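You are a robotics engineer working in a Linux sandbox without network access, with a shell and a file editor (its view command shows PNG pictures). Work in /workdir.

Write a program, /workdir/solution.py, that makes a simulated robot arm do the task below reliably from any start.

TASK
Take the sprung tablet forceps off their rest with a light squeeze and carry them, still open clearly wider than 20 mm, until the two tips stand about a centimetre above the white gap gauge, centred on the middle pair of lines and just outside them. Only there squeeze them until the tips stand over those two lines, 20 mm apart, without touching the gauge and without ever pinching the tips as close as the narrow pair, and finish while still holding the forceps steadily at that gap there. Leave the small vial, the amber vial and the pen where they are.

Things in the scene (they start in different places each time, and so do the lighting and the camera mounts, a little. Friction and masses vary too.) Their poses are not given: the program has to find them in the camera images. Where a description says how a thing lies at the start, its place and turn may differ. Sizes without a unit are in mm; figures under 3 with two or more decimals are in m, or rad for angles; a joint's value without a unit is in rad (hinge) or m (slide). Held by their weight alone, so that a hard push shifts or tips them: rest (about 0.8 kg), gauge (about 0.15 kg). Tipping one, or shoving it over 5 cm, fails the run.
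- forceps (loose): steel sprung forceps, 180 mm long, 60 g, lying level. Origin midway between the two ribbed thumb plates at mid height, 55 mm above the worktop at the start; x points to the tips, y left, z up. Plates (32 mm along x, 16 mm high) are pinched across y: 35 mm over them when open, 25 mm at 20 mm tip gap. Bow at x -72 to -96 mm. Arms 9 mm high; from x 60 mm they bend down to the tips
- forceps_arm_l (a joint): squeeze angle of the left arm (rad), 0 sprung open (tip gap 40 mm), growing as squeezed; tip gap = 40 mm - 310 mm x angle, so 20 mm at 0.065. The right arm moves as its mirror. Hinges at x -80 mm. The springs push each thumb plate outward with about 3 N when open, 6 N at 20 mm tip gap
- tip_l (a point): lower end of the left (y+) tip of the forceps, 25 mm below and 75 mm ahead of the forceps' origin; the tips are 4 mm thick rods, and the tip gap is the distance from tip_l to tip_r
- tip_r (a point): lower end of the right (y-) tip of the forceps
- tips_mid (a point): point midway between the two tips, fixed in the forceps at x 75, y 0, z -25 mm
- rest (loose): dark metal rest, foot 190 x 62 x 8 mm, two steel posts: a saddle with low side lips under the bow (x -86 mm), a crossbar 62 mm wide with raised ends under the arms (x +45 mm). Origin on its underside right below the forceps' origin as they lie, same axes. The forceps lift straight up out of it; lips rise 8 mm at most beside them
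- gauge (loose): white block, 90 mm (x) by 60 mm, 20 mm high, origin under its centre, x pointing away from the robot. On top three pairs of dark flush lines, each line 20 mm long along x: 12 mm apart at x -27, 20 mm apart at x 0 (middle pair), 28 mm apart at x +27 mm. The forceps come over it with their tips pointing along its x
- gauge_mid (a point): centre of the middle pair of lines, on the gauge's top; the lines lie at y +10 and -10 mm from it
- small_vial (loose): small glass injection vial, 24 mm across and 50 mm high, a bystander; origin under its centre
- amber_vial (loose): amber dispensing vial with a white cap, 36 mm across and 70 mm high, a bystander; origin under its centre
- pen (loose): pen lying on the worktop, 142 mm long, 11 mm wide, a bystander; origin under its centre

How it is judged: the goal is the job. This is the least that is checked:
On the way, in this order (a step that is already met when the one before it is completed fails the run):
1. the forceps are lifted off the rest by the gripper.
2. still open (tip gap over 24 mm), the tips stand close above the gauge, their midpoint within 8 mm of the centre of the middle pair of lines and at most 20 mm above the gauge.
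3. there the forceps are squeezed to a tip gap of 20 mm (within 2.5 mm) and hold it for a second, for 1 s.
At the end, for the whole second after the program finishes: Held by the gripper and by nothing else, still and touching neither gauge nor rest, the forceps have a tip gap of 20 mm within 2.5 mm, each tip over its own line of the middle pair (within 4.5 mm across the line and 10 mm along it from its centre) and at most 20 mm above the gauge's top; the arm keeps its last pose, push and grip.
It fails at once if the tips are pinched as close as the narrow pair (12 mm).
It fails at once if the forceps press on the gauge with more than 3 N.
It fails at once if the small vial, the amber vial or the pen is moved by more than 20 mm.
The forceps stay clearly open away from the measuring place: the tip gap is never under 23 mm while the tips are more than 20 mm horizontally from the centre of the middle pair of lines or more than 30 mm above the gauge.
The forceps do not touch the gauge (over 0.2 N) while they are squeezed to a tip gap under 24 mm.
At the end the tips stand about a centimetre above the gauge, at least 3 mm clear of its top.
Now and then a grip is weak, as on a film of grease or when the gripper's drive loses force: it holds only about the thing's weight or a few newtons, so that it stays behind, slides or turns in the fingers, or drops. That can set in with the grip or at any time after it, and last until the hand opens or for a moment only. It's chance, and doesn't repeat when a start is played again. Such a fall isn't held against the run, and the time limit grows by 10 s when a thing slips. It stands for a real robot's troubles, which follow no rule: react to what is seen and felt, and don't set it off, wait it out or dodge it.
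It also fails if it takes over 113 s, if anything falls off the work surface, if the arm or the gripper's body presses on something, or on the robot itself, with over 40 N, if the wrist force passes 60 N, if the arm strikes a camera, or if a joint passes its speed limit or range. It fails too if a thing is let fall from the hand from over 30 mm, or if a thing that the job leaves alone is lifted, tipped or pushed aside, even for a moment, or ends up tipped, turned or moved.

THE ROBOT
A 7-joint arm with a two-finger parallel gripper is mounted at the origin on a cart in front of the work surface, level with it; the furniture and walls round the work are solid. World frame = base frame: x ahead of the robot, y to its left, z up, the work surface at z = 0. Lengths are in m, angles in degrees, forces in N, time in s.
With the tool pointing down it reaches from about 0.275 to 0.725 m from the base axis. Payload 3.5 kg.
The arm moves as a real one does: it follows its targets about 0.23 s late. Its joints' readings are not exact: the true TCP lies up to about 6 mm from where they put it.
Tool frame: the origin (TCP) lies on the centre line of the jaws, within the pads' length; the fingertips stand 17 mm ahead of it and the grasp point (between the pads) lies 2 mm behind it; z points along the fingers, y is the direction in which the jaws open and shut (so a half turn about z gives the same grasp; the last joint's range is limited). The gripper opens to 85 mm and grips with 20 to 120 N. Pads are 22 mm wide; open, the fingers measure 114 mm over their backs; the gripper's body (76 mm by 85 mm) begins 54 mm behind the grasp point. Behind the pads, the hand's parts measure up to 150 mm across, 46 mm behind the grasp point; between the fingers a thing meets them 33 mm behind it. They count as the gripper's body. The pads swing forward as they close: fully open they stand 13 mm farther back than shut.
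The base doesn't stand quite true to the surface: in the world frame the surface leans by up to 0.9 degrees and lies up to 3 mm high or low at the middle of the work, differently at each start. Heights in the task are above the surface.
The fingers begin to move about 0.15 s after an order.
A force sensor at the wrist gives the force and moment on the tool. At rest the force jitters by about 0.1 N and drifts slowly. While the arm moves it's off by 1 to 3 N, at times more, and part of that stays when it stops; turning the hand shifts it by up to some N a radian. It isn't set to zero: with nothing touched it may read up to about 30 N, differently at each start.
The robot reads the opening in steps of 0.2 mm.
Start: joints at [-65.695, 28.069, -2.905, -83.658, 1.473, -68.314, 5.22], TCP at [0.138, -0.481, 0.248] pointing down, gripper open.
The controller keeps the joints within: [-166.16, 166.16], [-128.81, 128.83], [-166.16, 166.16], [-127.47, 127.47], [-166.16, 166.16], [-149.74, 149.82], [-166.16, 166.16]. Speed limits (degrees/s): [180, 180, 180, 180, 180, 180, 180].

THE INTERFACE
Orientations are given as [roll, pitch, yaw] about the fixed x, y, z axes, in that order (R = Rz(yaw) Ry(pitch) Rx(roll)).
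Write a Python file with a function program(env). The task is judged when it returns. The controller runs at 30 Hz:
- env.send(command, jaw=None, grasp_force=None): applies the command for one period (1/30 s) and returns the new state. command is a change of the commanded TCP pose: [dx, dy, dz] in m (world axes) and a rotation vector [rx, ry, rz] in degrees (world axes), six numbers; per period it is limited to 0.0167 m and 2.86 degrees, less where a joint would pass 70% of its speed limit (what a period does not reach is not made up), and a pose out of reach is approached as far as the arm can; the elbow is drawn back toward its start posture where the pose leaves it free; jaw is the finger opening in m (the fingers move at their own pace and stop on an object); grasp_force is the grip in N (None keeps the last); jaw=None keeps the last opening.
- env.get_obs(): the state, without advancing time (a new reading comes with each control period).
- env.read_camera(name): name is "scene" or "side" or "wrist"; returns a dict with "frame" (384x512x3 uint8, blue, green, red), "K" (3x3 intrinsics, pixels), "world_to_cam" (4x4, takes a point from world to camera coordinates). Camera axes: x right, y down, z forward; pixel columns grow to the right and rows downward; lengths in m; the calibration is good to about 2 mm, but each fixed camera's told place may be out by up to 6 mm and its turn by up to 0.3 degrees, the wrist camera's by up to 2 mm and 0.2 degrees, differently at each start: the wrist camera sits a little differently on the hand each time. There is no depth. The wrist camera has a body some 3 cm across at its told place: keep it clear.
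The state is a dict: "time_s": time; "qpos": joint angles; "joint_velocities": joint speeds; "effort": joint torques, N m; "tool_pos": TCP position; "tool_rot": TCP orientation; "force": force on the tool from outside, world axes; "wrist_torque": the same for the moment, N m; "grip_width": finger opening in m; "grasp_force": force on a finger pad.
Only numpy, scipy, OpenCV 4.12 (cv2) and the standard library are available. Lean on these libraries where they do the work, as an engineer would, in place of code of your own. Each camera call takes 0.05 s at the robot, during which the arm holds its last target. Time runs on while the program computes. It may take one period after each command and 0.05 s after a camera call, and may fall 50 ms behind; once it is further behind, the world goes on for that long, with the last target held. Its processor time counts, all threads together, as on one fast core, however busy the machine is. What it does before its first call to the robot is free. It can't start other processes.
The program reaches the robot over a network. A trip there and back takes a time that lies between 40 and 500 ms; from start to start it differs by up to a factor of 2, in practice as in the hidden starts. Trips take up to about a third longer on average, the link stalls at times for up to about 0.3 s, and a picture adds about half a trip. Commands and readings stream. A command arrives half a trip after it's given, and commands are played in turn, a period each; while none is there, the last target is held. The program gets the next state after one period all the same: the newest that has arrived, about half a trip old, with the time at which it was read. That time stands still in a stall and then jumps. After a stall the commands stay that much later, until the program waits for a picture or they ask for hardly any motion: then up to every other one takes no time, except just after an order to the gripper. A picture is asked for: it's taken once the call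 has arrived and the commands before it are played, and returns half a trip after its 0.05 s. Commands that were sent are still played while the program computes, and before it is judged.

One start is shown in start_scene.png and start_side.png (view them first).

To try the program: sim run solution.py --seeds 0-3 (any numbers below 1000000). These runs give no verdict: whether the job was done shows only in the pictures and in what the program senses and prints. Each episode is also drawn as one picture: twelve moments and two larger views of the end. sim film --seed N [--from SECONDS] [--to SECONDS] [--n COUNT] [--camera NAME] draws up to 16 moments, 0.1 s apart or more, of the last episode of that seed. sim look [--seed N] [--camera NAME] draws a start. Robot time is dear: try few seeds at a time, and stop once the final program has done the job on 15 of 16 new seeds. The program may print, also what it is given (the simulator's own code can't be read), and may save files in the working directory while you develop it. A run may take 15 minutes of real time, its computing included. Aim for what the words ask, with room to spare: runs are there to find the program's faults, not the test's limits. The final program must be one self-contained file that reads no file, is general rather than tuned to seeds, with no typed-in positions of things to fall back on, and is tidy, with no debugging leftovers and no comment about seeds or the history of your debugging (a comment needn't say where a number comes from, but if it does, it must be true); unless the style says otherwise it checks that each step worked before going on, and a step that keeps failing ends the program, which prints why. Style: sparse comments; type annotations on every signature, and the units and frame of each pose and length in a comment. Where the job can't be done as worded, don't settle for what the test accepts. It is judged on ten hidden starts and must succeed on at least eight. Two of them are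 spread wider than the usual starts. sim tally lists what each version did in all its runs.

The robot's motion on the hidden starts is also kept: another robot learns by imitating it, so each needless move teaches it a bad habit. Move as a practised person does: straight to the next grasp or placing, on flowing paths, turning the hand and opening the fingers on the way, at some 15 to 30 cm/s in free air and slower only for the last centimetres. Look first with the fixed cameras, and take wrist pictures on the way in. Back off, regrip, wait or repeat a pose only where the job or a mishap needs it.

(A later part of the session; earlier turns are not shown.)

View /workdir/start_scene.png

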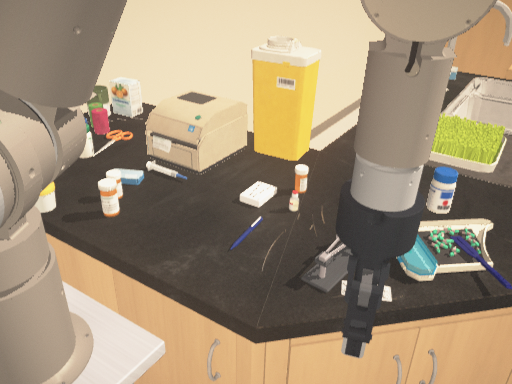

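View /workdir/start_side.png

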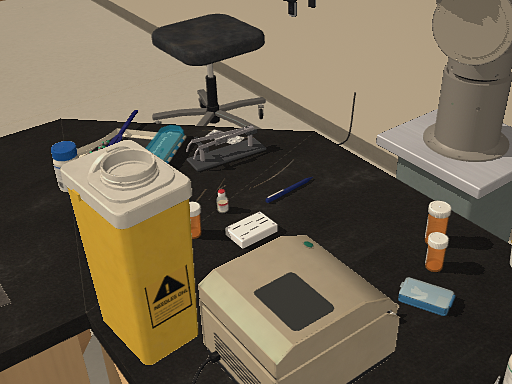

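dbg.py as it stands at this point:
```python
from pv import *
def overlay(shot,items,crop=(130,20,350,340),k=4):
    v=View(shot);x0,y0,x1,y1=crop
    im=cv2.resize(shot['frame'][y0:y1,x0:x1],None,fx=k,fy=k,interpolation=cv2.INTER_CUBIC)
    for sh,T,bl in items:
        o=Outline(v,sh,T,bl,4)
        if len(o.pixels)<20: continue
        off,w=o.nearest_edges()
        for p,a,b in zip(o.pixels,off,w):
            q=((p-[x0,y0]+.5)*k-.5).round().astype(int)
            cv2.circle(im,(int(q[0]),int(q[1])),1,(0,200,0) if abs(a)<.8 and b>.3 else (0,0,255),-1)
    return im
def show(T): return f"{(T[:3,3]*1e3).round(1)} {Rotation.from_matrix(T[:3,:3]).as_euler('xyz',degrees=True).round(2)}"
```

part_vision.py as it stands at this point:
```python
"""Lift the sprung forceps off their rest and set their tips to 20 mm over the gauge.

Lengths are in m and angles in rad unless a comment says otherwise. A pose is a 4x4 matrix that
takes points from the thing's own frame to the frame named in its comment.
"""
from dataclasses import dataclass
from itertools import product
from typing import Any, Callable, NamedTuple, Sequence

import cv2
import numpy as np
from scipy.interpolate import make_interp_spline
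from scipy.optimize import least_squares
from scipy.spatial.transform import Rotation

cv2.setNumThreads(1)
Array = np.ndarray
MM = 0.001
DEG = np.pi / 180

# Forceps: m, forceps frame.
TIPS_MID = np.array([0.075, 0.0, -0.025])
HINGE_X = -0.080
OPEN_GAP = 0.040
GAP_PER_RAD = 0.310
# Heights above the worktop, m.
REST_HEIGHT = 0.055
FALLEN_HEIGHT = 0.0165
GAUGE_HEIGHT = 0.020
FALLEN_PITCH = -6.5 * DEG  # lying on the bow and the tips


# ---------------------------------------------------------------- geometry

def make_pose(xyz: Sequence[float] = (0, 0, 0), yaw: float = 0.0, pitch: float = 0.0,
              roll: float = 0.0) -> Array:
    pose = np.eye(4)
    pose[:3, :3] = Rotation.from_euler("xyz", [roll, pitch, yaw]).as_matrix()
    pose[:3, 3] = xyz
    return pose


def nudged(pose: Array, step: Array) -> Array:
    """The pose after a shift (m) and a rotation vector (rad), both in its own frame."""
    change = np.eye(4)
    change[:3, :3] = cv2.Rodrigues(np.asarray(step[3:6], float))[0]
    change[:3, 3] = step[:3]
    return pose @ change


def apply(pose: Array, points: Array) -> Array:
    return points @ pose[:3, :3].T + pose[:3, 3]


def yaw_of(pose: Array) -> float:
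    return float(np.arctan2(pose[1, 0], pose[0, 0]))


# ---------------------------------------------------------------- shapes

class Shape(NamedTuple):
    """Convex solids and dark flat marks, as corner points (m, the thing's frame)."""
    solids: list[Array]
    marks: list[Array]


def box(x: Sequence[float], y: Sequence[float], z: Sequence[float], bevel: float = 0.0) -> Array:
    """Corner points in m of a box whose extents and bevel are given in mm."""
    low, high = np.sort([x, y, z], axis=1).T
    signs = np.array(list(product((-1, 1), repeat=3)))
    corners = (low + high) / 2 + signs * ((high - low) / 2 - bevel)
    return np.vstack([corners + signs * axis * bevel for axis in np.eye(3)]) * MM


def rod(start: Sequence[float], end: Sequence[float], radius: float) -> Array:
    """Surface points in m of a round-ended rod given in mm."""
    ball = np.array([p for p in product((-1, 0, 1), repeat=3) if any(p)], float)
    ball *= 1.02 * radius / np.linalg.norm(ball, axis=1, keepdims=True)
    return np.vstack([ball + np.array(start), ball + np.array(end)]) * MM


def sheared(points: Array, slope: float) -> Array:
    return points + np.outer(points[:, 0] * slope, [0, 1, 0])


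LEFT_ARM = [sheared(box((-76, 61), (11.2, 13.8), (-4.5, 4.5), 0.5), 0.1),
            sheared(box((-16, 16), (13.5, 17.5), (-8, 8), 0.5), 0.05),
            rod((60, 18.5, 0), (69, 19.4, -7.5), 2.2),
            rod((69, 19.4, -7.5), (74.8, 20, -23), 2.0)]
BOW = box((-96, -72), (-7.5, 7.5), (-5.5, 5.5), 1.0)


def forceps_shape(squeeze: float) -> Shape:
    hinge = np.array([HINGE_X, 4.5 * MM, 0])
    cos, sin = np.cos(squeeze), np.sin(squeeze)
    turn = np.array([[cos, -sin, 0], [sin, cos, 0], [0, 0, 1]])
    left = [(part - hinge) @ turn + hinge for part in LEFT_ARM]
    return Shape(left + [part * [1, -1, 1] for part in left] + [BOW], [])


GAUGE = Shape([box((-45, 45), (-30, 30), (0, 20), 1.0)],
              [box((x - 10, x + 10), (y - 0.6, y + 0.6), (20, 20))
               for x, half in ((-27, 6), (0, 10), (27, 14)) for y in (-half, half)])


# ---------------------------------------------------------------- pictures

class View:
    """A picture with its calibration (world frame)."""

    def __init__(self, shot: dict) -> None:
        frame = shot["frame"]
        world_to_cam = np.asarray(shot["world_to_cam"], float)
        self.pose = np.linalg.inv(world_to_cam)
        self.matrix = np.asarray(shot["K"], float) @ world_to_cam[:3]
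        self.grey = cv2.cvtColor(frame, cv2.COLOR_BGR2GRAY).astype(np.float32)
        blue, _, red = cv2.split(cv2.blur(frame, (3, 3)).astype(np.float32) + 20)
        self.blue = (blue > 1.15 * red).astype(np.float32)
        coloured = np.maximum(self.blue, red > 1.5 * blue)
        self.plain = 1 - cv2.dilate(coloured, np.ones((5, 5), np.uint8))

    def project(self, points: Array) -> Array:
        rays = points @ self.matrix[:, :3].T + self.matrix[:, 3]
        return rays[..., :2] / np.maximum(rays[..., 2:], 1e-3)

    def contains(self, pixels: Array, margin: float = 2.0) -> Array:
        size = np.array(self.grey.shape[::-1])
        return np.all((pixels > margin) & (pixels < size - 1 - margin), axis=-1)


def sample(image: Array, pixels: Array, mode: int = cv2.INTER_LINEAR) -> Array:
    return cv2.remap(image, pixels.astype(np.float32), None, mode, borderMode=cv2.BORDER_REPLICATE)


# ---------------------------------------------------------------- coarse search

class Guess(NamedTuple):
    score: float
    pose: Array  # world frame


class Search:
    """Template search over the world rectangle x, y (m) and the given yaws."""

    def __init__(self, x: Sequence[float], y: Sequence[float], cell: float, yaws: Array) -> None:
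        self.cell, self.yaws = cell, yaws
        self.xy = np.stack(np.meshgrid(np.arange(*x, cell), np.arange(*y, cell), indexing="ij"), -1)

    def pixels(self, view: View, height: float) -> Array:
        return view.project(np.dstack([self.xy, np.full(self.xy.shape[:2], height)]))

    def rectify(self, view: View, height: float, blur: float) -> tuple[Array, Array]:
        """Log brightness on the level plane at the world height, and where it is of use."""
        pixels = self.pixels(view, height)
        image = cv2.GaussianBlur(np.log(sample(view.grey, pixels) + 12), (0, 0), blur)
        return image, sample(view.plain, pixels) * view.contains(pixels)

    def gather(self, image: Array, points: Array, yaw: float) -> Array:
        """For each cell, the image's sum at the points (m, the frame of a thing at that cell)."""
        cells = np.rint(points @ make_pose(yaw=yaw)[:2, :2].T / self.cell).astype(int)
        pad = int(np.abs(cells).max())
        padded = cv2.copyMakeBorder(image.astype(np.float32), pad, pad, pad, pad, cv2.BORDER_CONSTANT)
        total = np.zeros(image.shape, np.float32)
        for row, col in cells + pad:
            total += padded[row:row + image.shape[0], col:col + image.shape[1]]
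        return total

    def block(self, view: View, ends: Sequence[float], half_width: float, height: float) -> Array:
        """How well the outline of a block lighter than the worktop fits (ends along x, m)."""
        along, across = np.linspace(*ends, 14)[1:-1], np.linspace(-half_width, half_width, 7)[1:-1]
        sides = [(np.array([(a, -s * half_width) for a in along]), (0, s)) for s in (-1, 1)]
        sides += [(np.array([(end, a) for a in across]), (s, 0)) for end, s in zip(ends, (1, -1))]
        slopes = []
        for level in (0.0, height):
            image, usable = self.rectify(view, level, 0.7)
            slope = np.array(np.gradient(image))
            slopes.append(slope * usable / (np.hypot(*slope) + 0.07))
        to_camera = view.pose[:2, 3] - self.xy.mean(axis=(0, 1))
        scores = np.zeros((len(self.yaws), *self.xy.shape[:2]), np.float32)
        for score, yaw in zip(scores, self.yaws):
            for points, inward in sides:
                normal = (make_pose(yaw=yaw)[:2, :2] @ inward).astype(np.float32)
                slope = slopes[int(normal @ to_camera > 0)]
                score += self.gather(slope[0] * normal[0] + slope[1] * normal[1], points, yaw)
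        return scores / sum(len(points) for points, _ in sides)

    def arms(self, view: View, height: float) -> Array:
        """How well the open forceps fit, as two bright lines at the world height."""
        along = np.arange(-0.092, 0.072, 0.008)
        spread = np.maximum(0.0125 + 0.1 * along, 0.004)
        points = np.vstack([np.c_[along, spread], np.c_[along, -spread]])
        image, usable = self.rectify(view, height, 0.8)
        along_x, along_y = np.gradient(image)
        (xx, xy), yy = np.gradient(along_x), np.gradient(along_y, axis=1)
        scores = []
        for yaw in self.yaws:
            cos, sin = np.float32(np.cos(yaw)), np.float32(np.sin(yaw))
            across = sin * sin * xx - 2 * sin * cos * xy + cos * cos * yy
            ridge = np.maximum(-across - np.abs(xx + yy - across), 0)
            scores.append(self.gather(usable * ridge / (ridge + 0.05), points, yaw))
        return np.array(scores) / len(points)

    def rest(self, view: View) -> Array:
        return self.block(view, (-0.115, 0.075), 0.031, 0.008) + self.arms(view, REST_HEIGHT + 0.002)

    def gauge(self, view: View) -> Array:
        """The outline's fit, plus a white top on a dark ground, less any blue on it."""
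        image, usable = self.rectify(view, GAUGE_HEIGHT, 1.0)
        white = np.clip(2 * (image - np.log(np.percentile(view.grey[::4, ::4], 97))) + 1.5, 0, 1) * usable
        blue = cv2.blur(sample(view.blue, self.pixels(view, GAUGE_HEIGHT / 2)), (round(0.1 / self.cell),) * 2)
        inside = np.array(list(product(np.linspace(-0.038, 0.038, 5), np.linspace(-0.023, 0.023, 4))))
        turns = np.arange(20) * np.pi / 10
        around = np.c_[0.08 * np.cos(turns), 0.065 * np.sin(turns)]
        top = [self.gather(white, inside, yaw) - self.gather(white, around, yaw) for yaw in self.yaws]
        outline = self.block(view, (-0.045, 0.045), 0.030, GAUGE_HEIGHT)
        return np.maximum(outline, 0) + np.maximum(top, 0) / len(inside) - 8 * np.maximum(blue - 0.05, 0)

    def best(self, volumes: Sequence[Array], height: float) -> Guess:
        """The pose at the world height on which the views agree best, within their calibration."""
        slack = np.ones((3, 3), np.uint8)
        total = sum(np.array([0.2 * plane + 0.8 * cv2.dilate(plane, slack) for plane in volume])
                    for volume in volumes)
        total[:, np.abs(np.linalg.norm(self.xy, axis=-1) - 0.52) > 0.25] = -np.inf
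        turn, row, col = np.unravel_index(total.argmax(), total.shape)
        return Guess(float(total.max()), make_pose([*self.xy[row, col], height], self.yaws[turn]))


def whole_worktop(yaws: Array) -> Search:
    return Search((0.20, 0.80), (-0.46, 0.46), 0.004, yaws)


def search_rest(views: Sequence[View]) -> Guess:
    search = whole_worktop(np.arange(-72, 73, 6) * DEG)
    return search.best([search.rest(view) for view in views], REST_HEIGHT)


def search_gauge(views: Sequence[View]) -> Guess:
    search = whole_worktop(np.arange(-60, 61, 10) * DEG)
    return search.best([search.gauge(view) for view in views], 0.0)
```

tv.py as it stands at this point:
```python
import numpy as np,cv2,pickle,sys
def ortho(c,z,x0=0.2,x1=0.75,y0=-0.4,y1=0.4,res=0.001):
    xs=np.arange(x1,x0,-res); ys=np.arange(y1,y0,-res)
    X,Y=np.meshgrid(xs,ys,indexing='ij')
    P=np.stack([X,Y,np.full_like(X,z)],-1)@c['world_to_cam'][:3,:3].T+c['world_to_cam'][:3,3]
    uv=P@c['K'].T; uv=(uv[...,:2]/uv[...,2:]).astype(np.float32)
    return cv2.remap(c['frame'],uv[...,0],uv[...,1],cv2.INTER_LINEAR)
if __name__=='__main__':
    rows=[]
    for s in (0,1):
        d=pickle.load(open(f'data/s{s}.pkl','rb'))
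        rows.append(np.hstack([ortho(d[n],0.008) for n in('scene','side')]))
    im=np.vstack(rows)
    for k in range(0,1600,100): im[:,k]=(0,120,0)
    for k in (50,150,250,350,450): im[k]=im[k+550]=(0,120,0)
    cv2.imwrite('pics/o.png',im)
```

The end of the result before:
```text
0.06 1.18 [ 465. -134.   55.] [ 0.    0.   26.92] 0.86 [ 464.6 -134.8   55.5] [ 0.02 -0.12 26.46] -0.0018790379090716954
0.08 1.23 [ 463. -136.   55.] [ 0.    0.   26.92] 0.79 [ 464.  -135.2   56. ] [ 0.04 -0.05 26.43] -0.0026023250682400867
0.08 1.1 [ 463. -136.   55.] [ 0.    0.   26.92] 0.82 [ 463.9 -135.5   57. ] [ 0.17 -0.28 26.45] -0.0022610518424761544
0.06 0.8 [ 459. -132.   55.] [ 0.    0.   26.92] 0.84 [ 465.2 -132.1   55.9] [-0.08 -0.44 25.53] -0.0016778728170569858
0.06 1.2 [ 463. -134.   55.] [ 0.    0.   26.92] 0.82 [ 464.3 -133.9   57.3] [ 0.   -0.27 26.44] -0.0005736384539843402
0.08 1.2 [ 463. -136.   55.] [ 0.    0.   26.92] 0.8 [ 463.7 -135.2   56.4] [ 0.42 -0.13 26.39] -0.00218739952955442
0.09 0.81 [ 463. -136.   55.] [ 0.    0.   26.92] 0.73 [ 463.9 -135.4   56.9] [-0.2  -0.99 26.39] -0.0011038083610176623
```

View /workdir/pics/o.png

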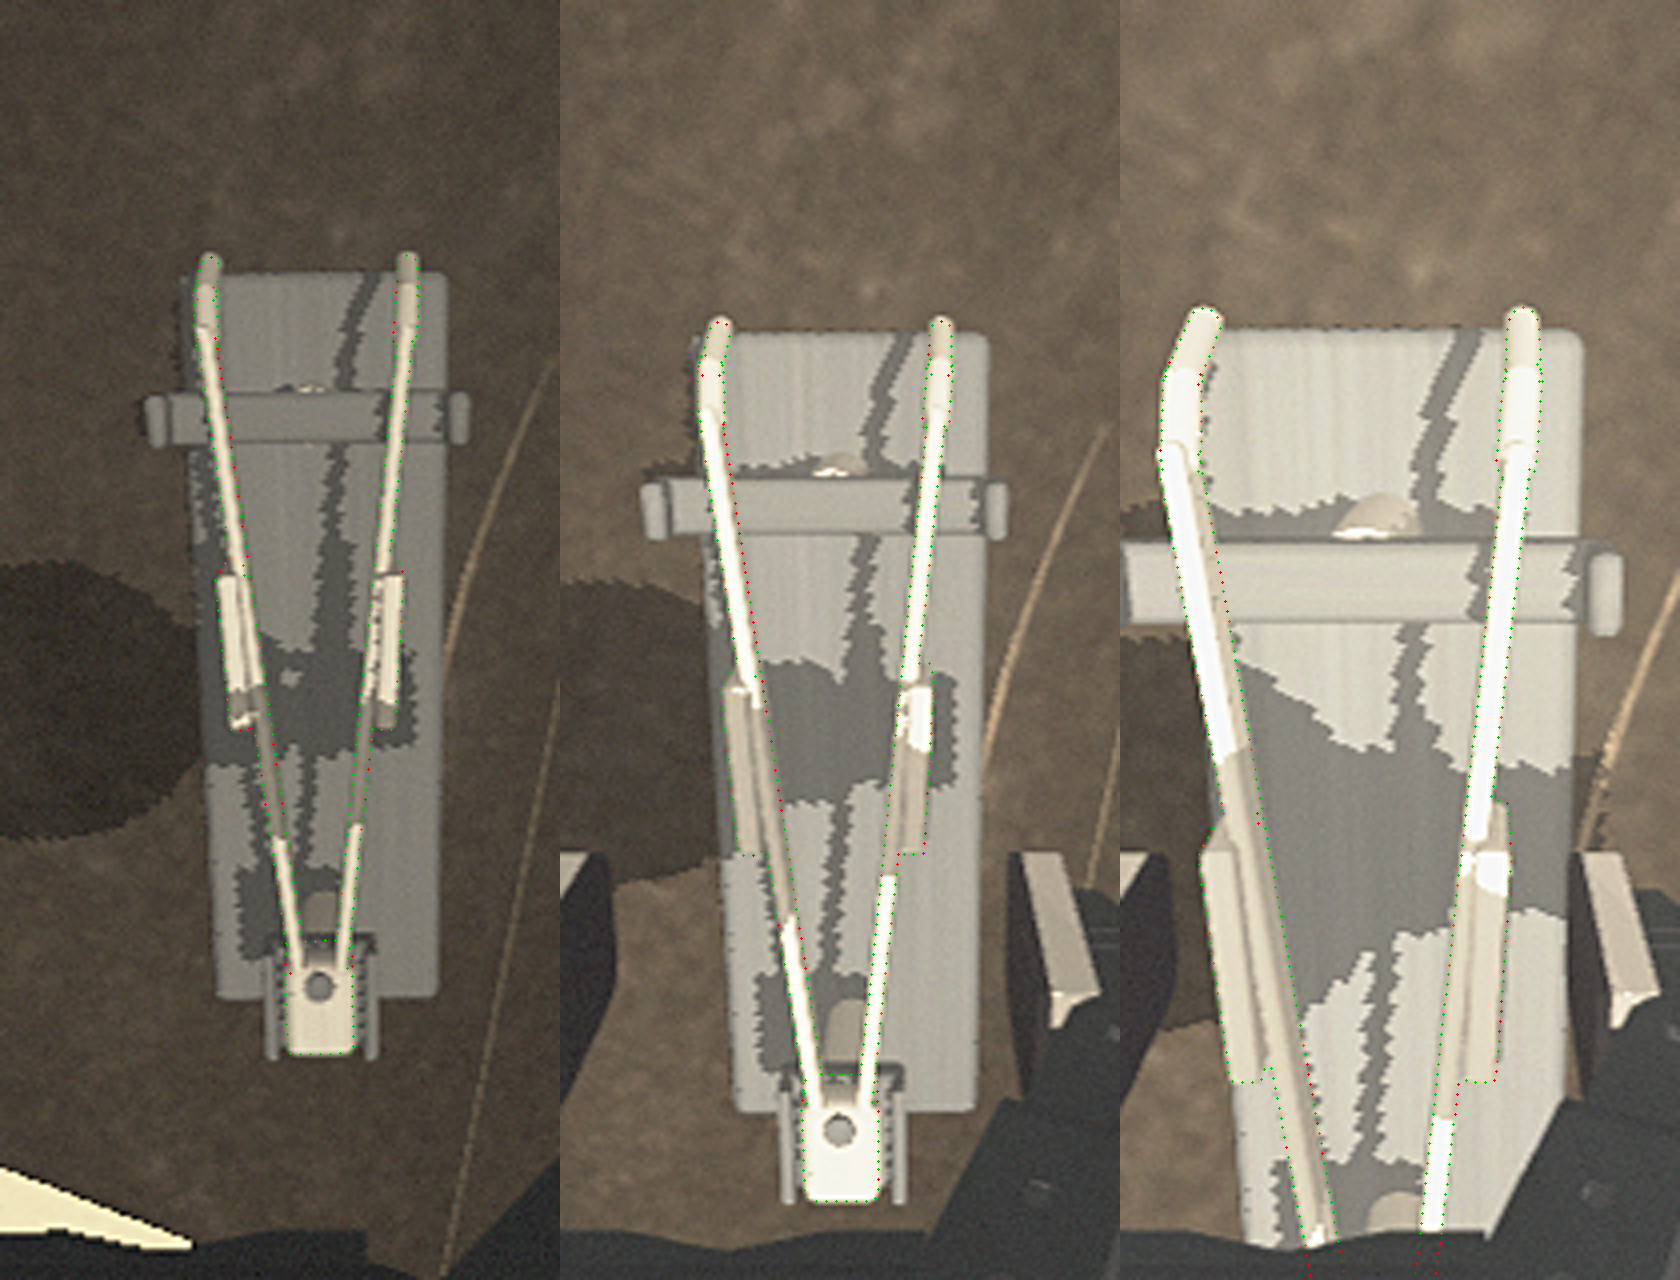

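```bash
cd /workdir; cat > t_model.py <<'E'
import pickle,time,pv
from dbg import *
np.set_printoptions(suppress=True,precision=2,linewidth=160)
p1=pickle.load(open('data/p1.pkl','rb'))[1];p2=pickle.load(open('data/p2.pkl','rb'))[1]
names='ay aslope at ah ax py pslope pt ph pl r0x r0y r0z r1x r1y r1z r2x r2z ra rb bx0 bx1 by bz'.split()
m0=np.array([12.5,10,1.3,4.5,61,15.5,5,2,8,16,60,18.5,0,69,19.4,-7.5,74.8,-23,2.2,2,-96,-72,7.5,5.5])
sg=np.array([1,1,1,.1,1,1,1,1,.1,.1,1,1,1,1,1,1,.2,1,1,1,.1,1,1,1])*.7
def setm(m):
    ay,asl,at,ah,ax,py,ps,pt,ph,pl,a,b,c,d,e,f,g,h,ra,rb,b0,b1,by,bz=m
    pv.LEFT_ARM[:]=[sheared(box((-76,ax),(ay-at,ay+at),(-ah,ah),.7),asl/100),sheared(box((-pl,pl),(py-pt,py+pt),(-ph,ph),.6),ps/100),rod((a,b,c),(d,e,f),ra),rod((d,e,f),(g,20,h),rb)]
    pv.BOW=box((b0,b1),(-by,by),(-bz,bz),1.2)
setm(m0)
V=[];T=[];Q=[]
for c in p1[1:5]+p2[:2]:
    v=View(c);f=fit_shape(v,forceps_shape,make_pose([.464,-.134,.056],26.4*DEG),spread_of((3,2,4),(.7,.7,2),.0001));V.append(v);T.append(f.pose);Q.append(None)
inh=np.linalg.inv(V[-1].pose)@T[-1]
for c,q in zip(p2[3:8],(.025,.025,.025,.05,.06)):
    v=View(c);f=fit_shape(v,forceps_shape,v.pose@inh,spread_of((2,1,2),(1,2,1),.006),q);V.append(v);T.append(f.pose);Q.append(f.squeeze)
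    print(f.support,show(np.linalg.inv(inh)@np.linalg.inv(v.pose)@f.pose),40-310*f.squeeze)
m=m0.copy();n=len(V)
for it in range(4):
    setm(m);O=[Outline(v,forceps_shape(q or 0),t,[],4) for v,t,q in zip(V,T,Q)];E=[o.nearest_edges() for o in O]
    def res(x):
        setm(m+x[:len(m)]);r=[(m+x[:len(m)]-m0)/sg];y=x[len(m):].reshape(n,7)
        for v,t,q,o,(off,w),d in zip(V,T,Q,O,E,y):
            sh=forceps_shape(0 if q is None else q+d[6]*1e-3)
            r+=[(o.shifts(v.project(apply(nudged(t,d*1e-3),np.vstack(sh.solids))))-off)*np.sqrt(w),d/[3,3,3,5,5,10,3]]
        return np.concatenate(r)
    x=least_squares(res,np.zeros(len(m)+7*n),max_nfev=4).x;m=m+x[:len(m)];y=x[len(m):].reshape(n,7)
    T=[nudged(t,d*1e-3) for t,d in zip(T,y)];Q=[None if q is None else q+d[6]*1e-3 for q,d in zip(Q,y)]
print({a:round(float(b),2) for a,b in zip(names,m)})
for t,q in zip(T,Q):print(show(t),40-310*(q or 0))
setm(m)
cv2.imwrite('pics/o.png',np.hstack([overlay(c,[(forceps_shape(Q[i] or 0),T[i],[])],cr) for c,i,cr in ((p1[3],2,(100,20,250,340)),(p2[3],6,(170,20,300,340)),(p2[7],10,(170,20,300,340)))]))
E
OMP_NUM_THREADS=1 python t_model.py
```

View /workdir/pics/o.png

```text
0.7483932971954346 [-0.6  0.7  0.1] [ 0.06 -1.01  0.06] 32.6120708253009
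0.7961127161979675 [-0.6  0.7 -0.1] [ 0.22 -1.2  -0.  ] 32.43949298831162
0.8005689382553101 [-0.7  0.7 -0.2] [ 0.25 -1.32  0.02] 32.43237237341255
0.7972891330718994 [-1.1  0.8 -0.8] [-0.15 -1.3  -0.12] 25.249931224791332
0.7869042754173279 [-1.5  0.9 -1.1] [ 0.18 -2.18 -0.11] 20.986546431741637
{'ay': 12.53, 'aslope': 10.26, 'at': 1.32, 'ah': 4.5, 'ax': 61.42, 'py': 15.41, 'pslope': 4.04, 'pt': 2.08, 'ph': 7.96, 'pl': 15.96, 'r0x': 59.99, 'r0y': 18.6, 'r0z': 0.71, 'r1x': 68.52, 'r1y': 19.59, 'r1z': -7.28, 'r2x': 74.63, 'r2z': -22.4, 'ra': 2.14, 'rb': 2.16, 'bx0': -96.03, 'bx1': -71.0, 'by': 7.6, 'bz': 4.86}
[ 464.3 -135.2   58.2] [ 0.13 -0.61 26.39] 40
[ 464.3 -135.4   58.4] [ 0.11 -0.37 26.42] 40
[ 465.5 -134.    57.3] [-0.18 -0.01 25.95] 40
[ 464.3 -133.8   57.2] [-0.08  0.04 26.41] 40
[ 464.3 -135.1   58.2] [ 0.58 -0.28 26.36] 40
[ 464.  -135.4   57.3] [-0.32 -0.82 26.43] 40
[ 463.4 -135.1  111.5] [ 0.08 -1.68 26.48] 32.3133888948035
[397.6 124.4  86.7] [ 0.14 -2.   -0.25] 32.22062612639121
[397.5 125.6  59. ] [ 0.17 -2.15 -0.06] 32.19065641162277
[396.7 125.4  57.5] [-0.37 -2.13 -0.21] 25.009336816317067
[396.6 125.6  57.6] [ 0.16 -3.21 -0.24] 20.66024810371903
```

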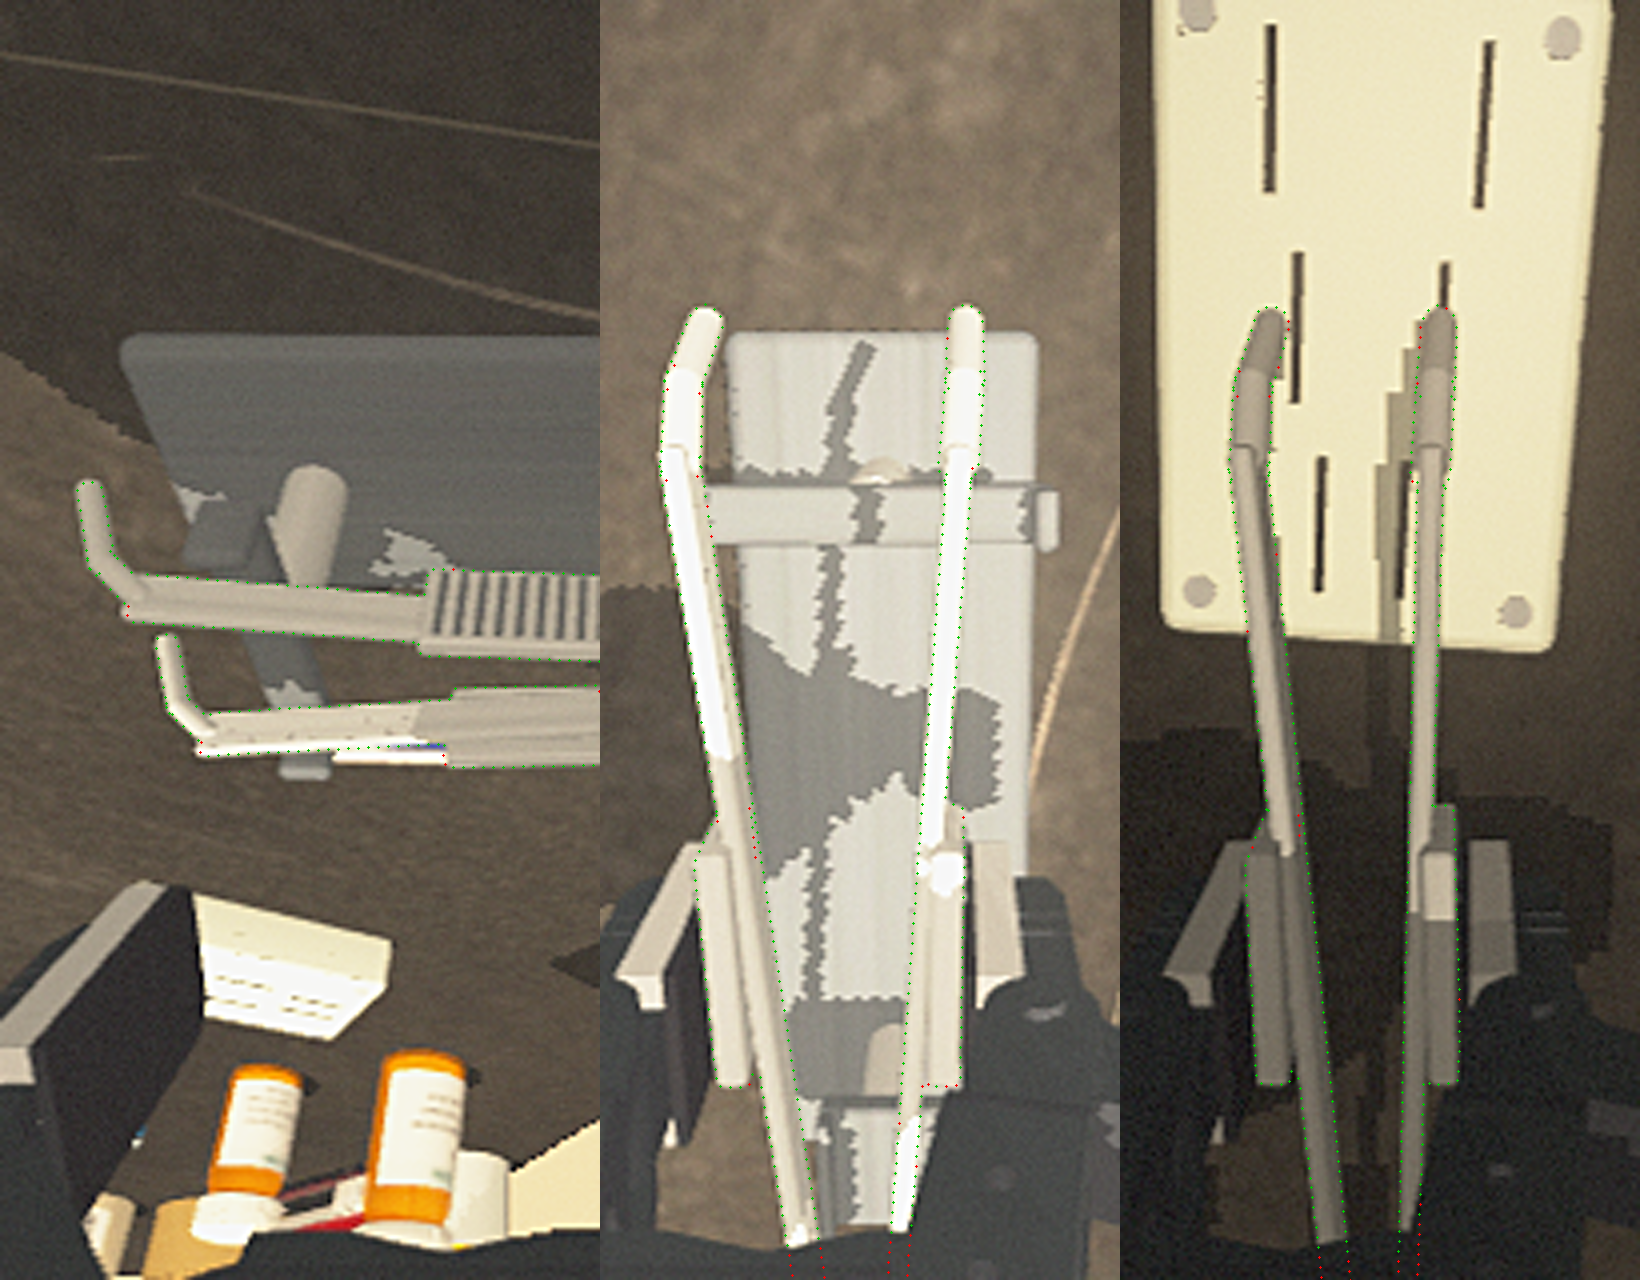

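```bash
cd /workdir; python - <<'E'
s=open('part_vision.py').read()
i=s.index('LEFT_ARM = [');j=s.index('def forceps_shape')
s=s[:i]+'''LEFT_ARM = [sheared(box((-76, 61.4), (11.2, 13.85), (-4.5, 4.5), 0.7), 0.1026),
            sheared(box((-16, 16), (13.35, 17.5), (-8, 8), 0.6), 0.04),
            rod((60, 18.6, 0.5), (68.5, 19.6, -7.3), 2.15),
            rod((68.5, 19.6, -7.3), (74.7, 20, -22.8), 2.1)]
BOW = box((-96, -71), (-7.6, 7.6), (-5, 5), 1.2)


'''+s[j:]
s=s.replace('''# ---------------------------------------------------------------- pictures
''','''def fingertip_depth(opening: float) -> float:
    """How far the fingertips stand below the TCP, m; they swing down as the jaws close."""
    return 0.017 - 0.013 * (opening / 0.085) ** 2.5


def pads_shape(opening: float) -> Shape:
    """The light front edges of the two finger pads, in the hand frame."""
    half, tip = opening / 2 / MM, -fingertip_depth(opening) / MM
    return Shape([box((11, 11), (s * (half + 1.5), s * (half + 8)), (tip, tip + 37.5)) for s in (-1, 1)], [])


# ---------------------------------------------------------------- pictures
''')
open('part_vision.py','w').write(s)
E
cat part_vision.py part_fit.py > pv.py; cat > t_pad.py <<'E'
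import pickle,time,pv
from dbg import *
np.set_printoptions(suppress=True,precision=2,linewidth=160)
p1=pickle.load(open('data/p1.pkl','rb'))[1];p2=pickle.load(open('data/p2.pkl','rb'))[1]
ex=[]
for s in (0,1):
    d=pickle.load(open(f'data/s{s}.pkl','rb'));ex.append(dict(d['wrist'],obs=d['obs']))
ims=[]
for c in ex+p1+p2[:8]:
    o=c['obs'];v=View(c);H=make_pose(o['tool_pos'],*np.radians(o['tool_rot'][::-1]))@make_pose(roll=np.pi)
    sh=pads_shape(o['grip_width'])
    f=fit_shape(v,lambda _:sh,H,spread_of((3,3,3),(.1,.1,.1)))
    print(round(o['grip_width'],3),round(f.support,2),show(np.linalg.inv(H)@v.pose),'|',show(np.linalg.inv(f.pose)@v.pose))
    ims.append(overlay(c,[(sh,f.pose,[])],(80,220,380,310),5))
cv2.imwrite('pics/o.png',np.vstack([ims[4],ims[8],ims[12]]))
ims=[]
for c in [p1[0],p1[5]]+p2[4:8]:
    v=View(c);t=time.time()
    s=search_near(make_pose([.46,.13,0],.1),.13,20*DEG);g=s.best([s.gauge(v)],0)
    f=fit_shape(v,lambda _:GAUGE,g.pose,spread_of((2,2,4),(.6,.6,2.5)))
    print(round(time.time()-t,2),round(g.score,2),show(g.pose),round(f.support,2),show(f.pose))
    ims.append(overlay(c,[(GAUGE,f.pose,[])],(170,0,310,200),5))
cv2.imwrite('pics/o2.png',np.hstack([ims[1],ims[3]]))
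E
OMP_NUM_THREADS=1 python t_pad.py
```

View /workdir/pics/o.png

View /workdir/pics/o2.png

```text
0.085 0.6 [ 74.9 -14.  125.5] [162.75   0.04 -90.07] | [ 77.6 -12.2 122.4] [162.74   0.02 -90.07]
0.085 0.55 [ 74.9 -14.  125.5] [162.75   0.04 -90.07] | [ 77.3 -15.5 123.6] [162.77   0.04 -90.06]
0.085 0.51 [ 74.4 -14.4 125.5] [162.73   0.   -90.13] | [ 77.8 -15.1 124.3] [162.73   0.01 -90.12]
0.085 0.55 [ 74.4 -13.6 125.8] [162.69   0.07 -90.06] | [ 78.1 -15.  124.8] [162.7    0.07 -90.06]
0.085 0.48 [ 74.3 -13.6 125.7] [162.68   0.08 -90.06] | [ 77.5 -15.5 126.7] [162.68   0.09 -90.07]
0.085 0.49 [ 74.7 -13.7 125. ] [162.68  -0.02 -90.  ] | [ 77.9 -15.  127.1] [162.69  -0.01 -90.  ]
0.085 0.5 [ 74.  -14.3 125.9] [162.74   0.02 -90.13] | [ 77.8 -15.2 125. ] [162.76   0.02 -90.12]
0.085 0.55 [ 75.9 -14.  126.6] [162.88   0.11 -90.1 ] | [ 77.7 -15.2 124.9] [162.88   0.11 -90.09]
0.055 0.51 [ 74.6 -14.5 125.8] [162.79  -0.02 -90.13] | [ 77.4 -14.5 127. ] [162.81  -0.02 -90.13]
0.055 0.45 [ 74.6 -13.8 125.9] [162.71   0.06 -90.06] | [ 78.3 -15.3 128.1] [162.72   0.05 -90.08]
0.031 0.63 [ 74.9 -14.  125.5] [162.75   0.04 -90.06] | [ 79.9 -15.7 131.1] [162.77   0.05 -90.07]
0.031 0.61 [ 74.7 -13.9 124.3] [162.67   0.09 -90.07] | [ 80.1 -15.8 131. ] [162.69   0.1  -90.07]
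0.031 0.65 [ 74.6 -15.5 125.8] [162.74   0.05 -90.21] | [ 80.  -15.9 131.2] [162.75   0.06 -90.22]
0.031 0.65 [ 75.1 -14.  126. ] [162.77   0.01 -90.  ] | [ 80.1 -15.6 130.8] [162.8    0.02 -90.01]
0.027 0.65 [ 74.8 -14.  125.4] [162.73   0.03 -90.06] | [ 80.4 -15.8 131.3] [162.74   0.03 -90.07]
0.025 0.61 [ 74.8 -14.  125.4] [162.73   0.03 -90.06] | [ 80.5 -15.6 131.5] [162.75   0.05 -90.07]
0.03 1.8 [472. 124.   0.] [ 0.    0.   -2.27] 0.94 [472.  125.9  -1.7] [-0.17  0.14 -4.14]
0.04 1.8 [474. 124.   0.] [ 0.    0.   -2.27] 0.93 [472.  125.7   0.1] [-0.04  0.01 -4.1 ]
0.04 1.69 [474. 126.   0.] [ 0.    0.   -2.27] 0.85 [472.  125.6   0.3] [-0.04  0.04 -4.13]
0.05 1.7 [476. 124.   0.] [ 0.    0.   -6.27] 0.89 [471.9 125.4   0.5] [-0.11  0.07 -4.07]
0.05 1.74 [474. 124.   0.] [ 0.    0.   -2.27] 0.88 [471.9 125.4   0.5] [-0.21  0.12 -4.09]
0.05 1.76 [474. 124.   0.] [ 0.    0.   -2.27] 0.85 [471.9 125.4   0.4] [-0.1   0.05 -4.08]
```

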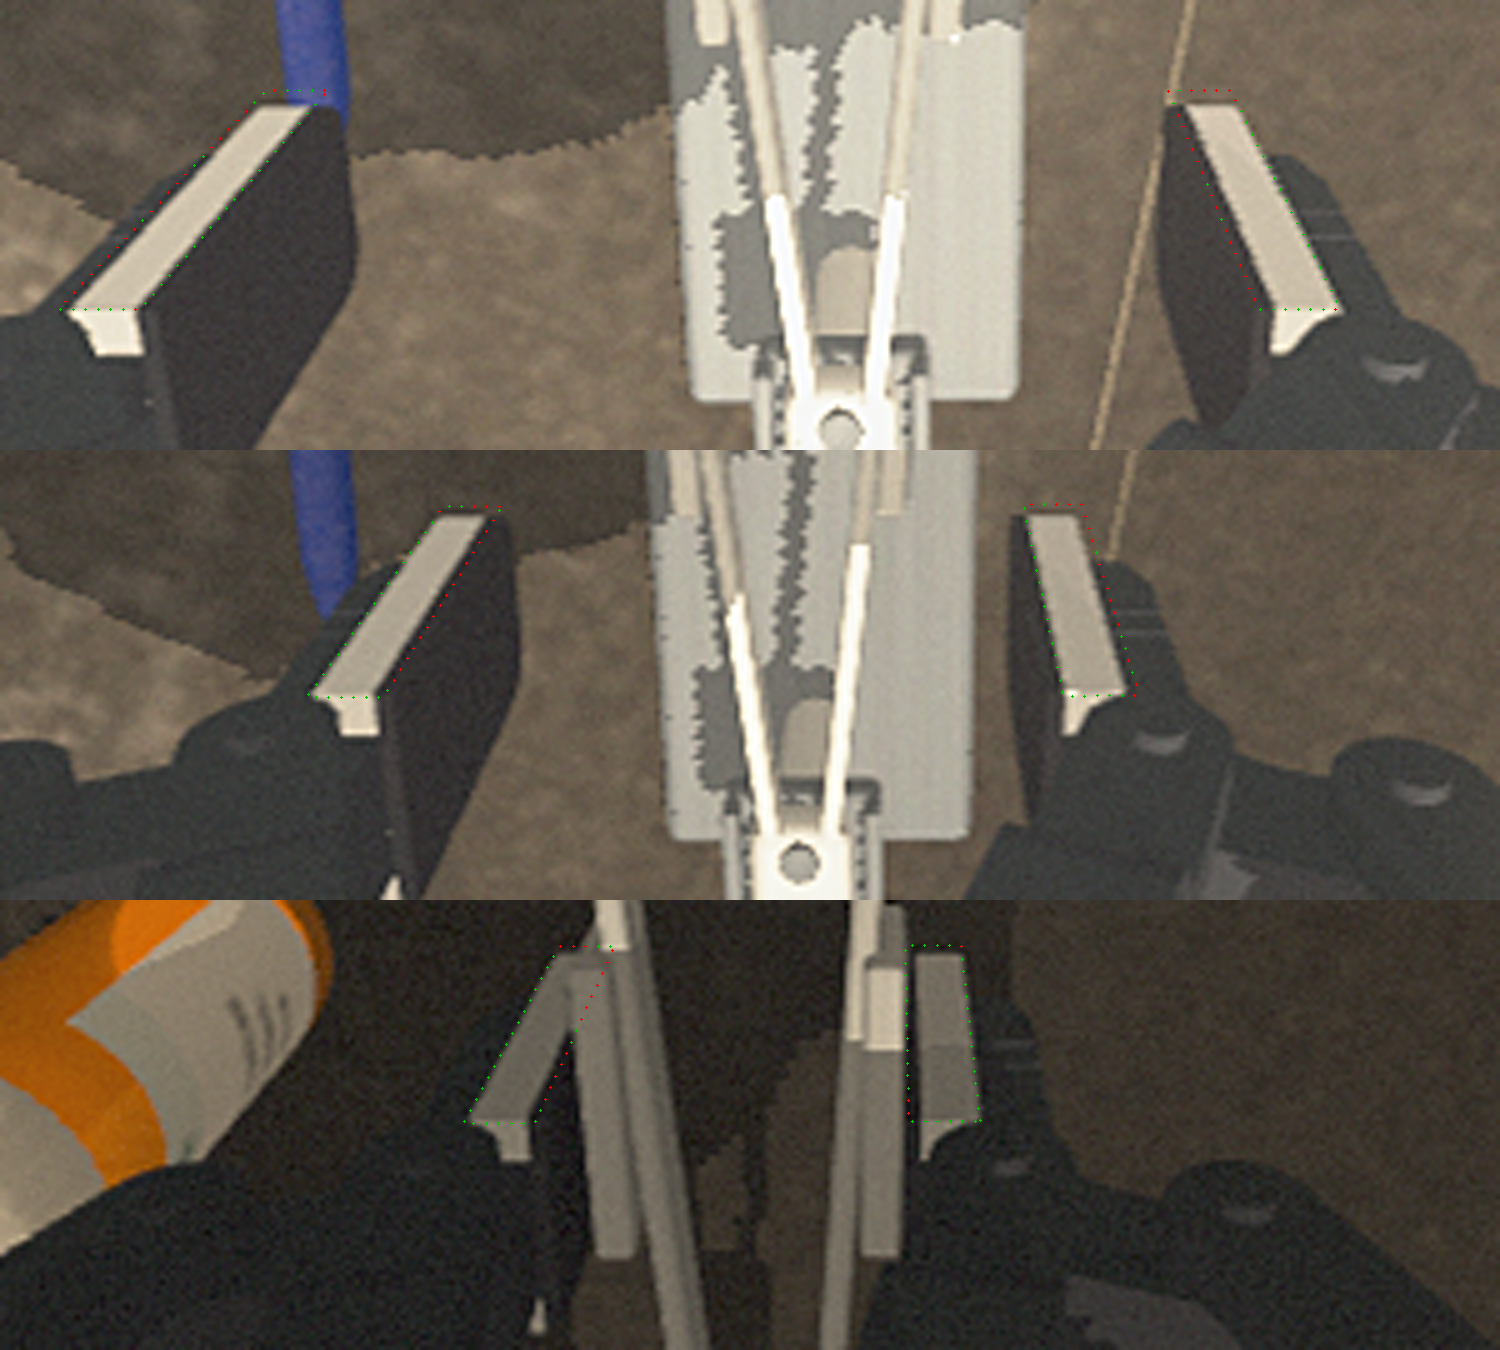

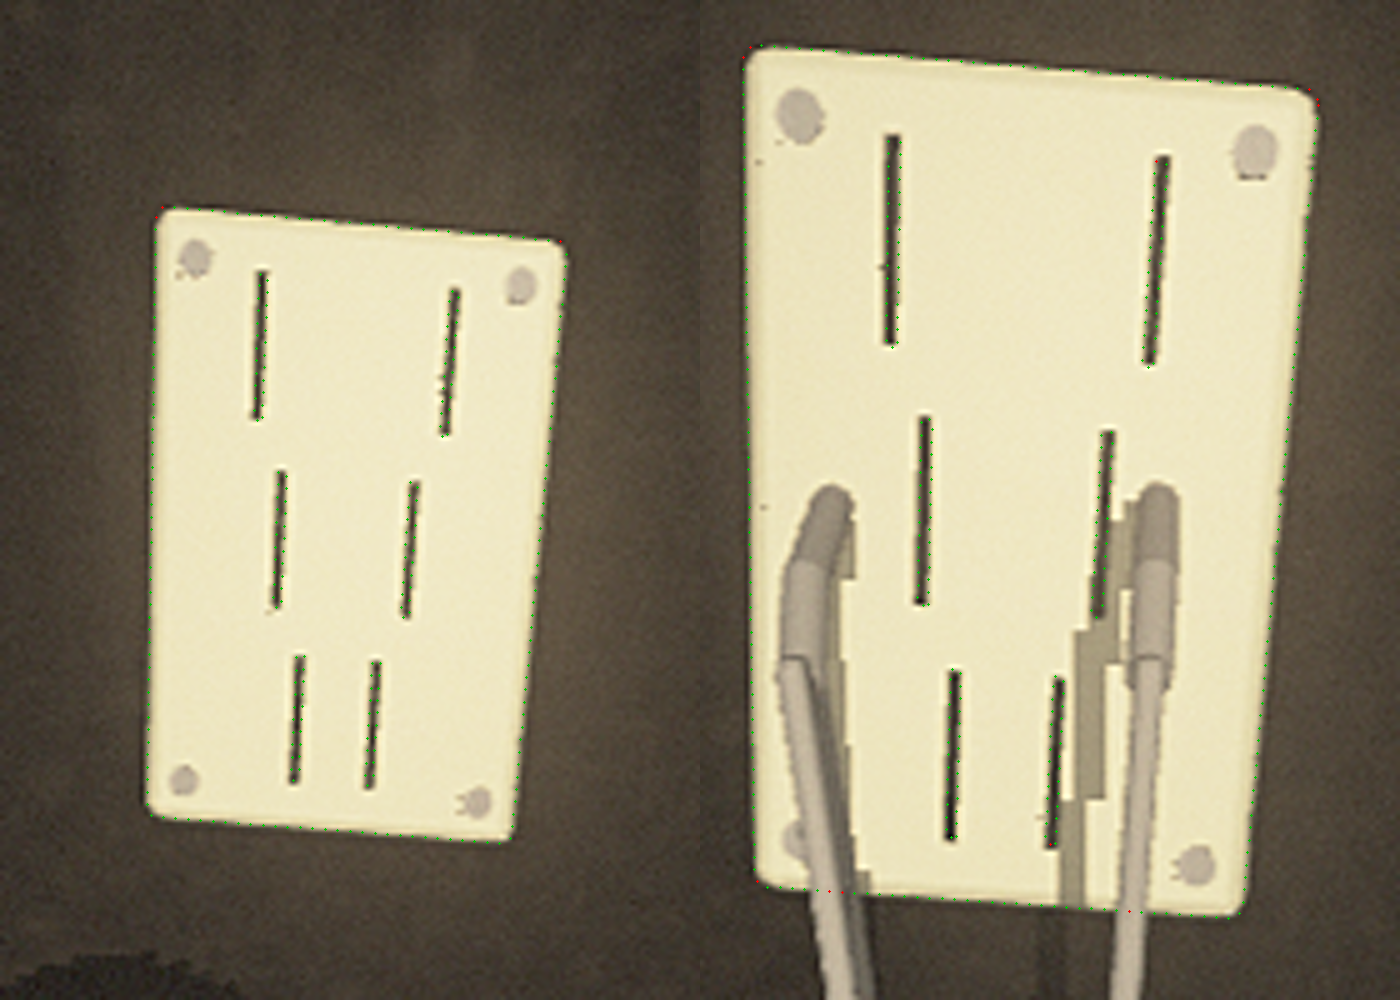

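```bash
cd /workdir; cat > t_pad2.py <<'E'
import pickle,time,pv
from dbg import *
np.set_printoptions(suppress=True,precision=5,linewidth=160)
p1=pickle.load(open('data/p1.pkl','rb'))[1];p2=pickle.load(open('data/p2.pkl','rb'))[1]
d=pickle.load(open('data/s1.pkl','rb'));o=d['obs']
H=make_pose(o['tool_pos'],*np.radians(o['tool_rot'][::-1]))@make_pose(roll=np.pi);X=np.linalg.inv(H)@View(d['wrist']).pose
print(X[:3,3],Rotation.from_matrix(X[:3,:3]).as_euler('xyz',degrees=True))
C=[p1[2],p1[5],p2[0],p2[1],p2[3],p2[5]];V=[View(c) for c in C];W=[c['obs']['grip_width']*1e3 for c in C]
def sh(m,w):
    tip=-m[3]+{85:m[4],55:m[5],31:.7}[round(w)]
    return Shape([box((11,11),(s*(w/2+m[0]),s*(w/2+m[1])),(tip,tip+m[2])) for s in(-1,1)],[])
m=np.array([2.2,7.5,36,17,13,4.3,-2,1,0.]);m0=m.copy()
T=lambda v,m:v.pose@np.linalg.inv(X)@make_pose(m[6:]*1e-3)
for it in range(8):
    O=[Outline(v,sh(m,w),T(v,m),[],6) for v,w in zip(V,W)];E=[]
    for o in O:
        me=o.edges*np.exp(-.5*(o.offsets/(3 if it<4 else 1.2))**2);E.append((o.offsets[me.argmax(1)],me.max(1)))
    m=least_squares(lambda m:np.concatenate([(m-m0)*[.1,.1,.1,100,.1,.1,.1,.1,.1]]+[(o.shifts(v.project(apply(T(v,m),np.vstack(sh(m,w).solids))))-a)*b**.5 for v,w,o,(a,b) in zip(V,W,O,E)]),m,loss='soft_l1').x
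    print(m.round(2))
cv2.imwrite('pics/o.png',np.vstack([overlay(C[i],[(sh(m,W[i]),T(V[i],m),[])],(80,220,380,310),5) for i in(0,2,5)]))
E
python t_pad2.py
```

View /workdir/pics/o.png

```text
[ 0.07491 -0.01401  0.12553] [162.75334   0.03625 -90.0653 ]
[ 1.59  6.77 33.62 17.   13.15  4.02 -1.51  0.7   3.77]
[ 1.51  6.69 33.63 17.   13.2   4.09 -1.39  0.65  4.15]
[ 1.51  6.69 33.69 17.   13.21  4.05 -1.39  0.65  4.15]
[ 1.51  6.69 33.67 17.   13.27  4.11 -1.38  0.65  4.13]
[ 1.51  6.69 33.64 17.   13.27  4.07 -1.38  0.65  4.15]
[ 1.51  6.68 33.62 17.   13.27  4.07 -1.38  0.65  4.17]
[ 1.51  6.68 33.63 17.   13.22  4.04 -1.37  0.65  4.22]
[ 1.5   6.67 33.6  17.   13.26  4.06 -1.37  0.65  4.22]
```

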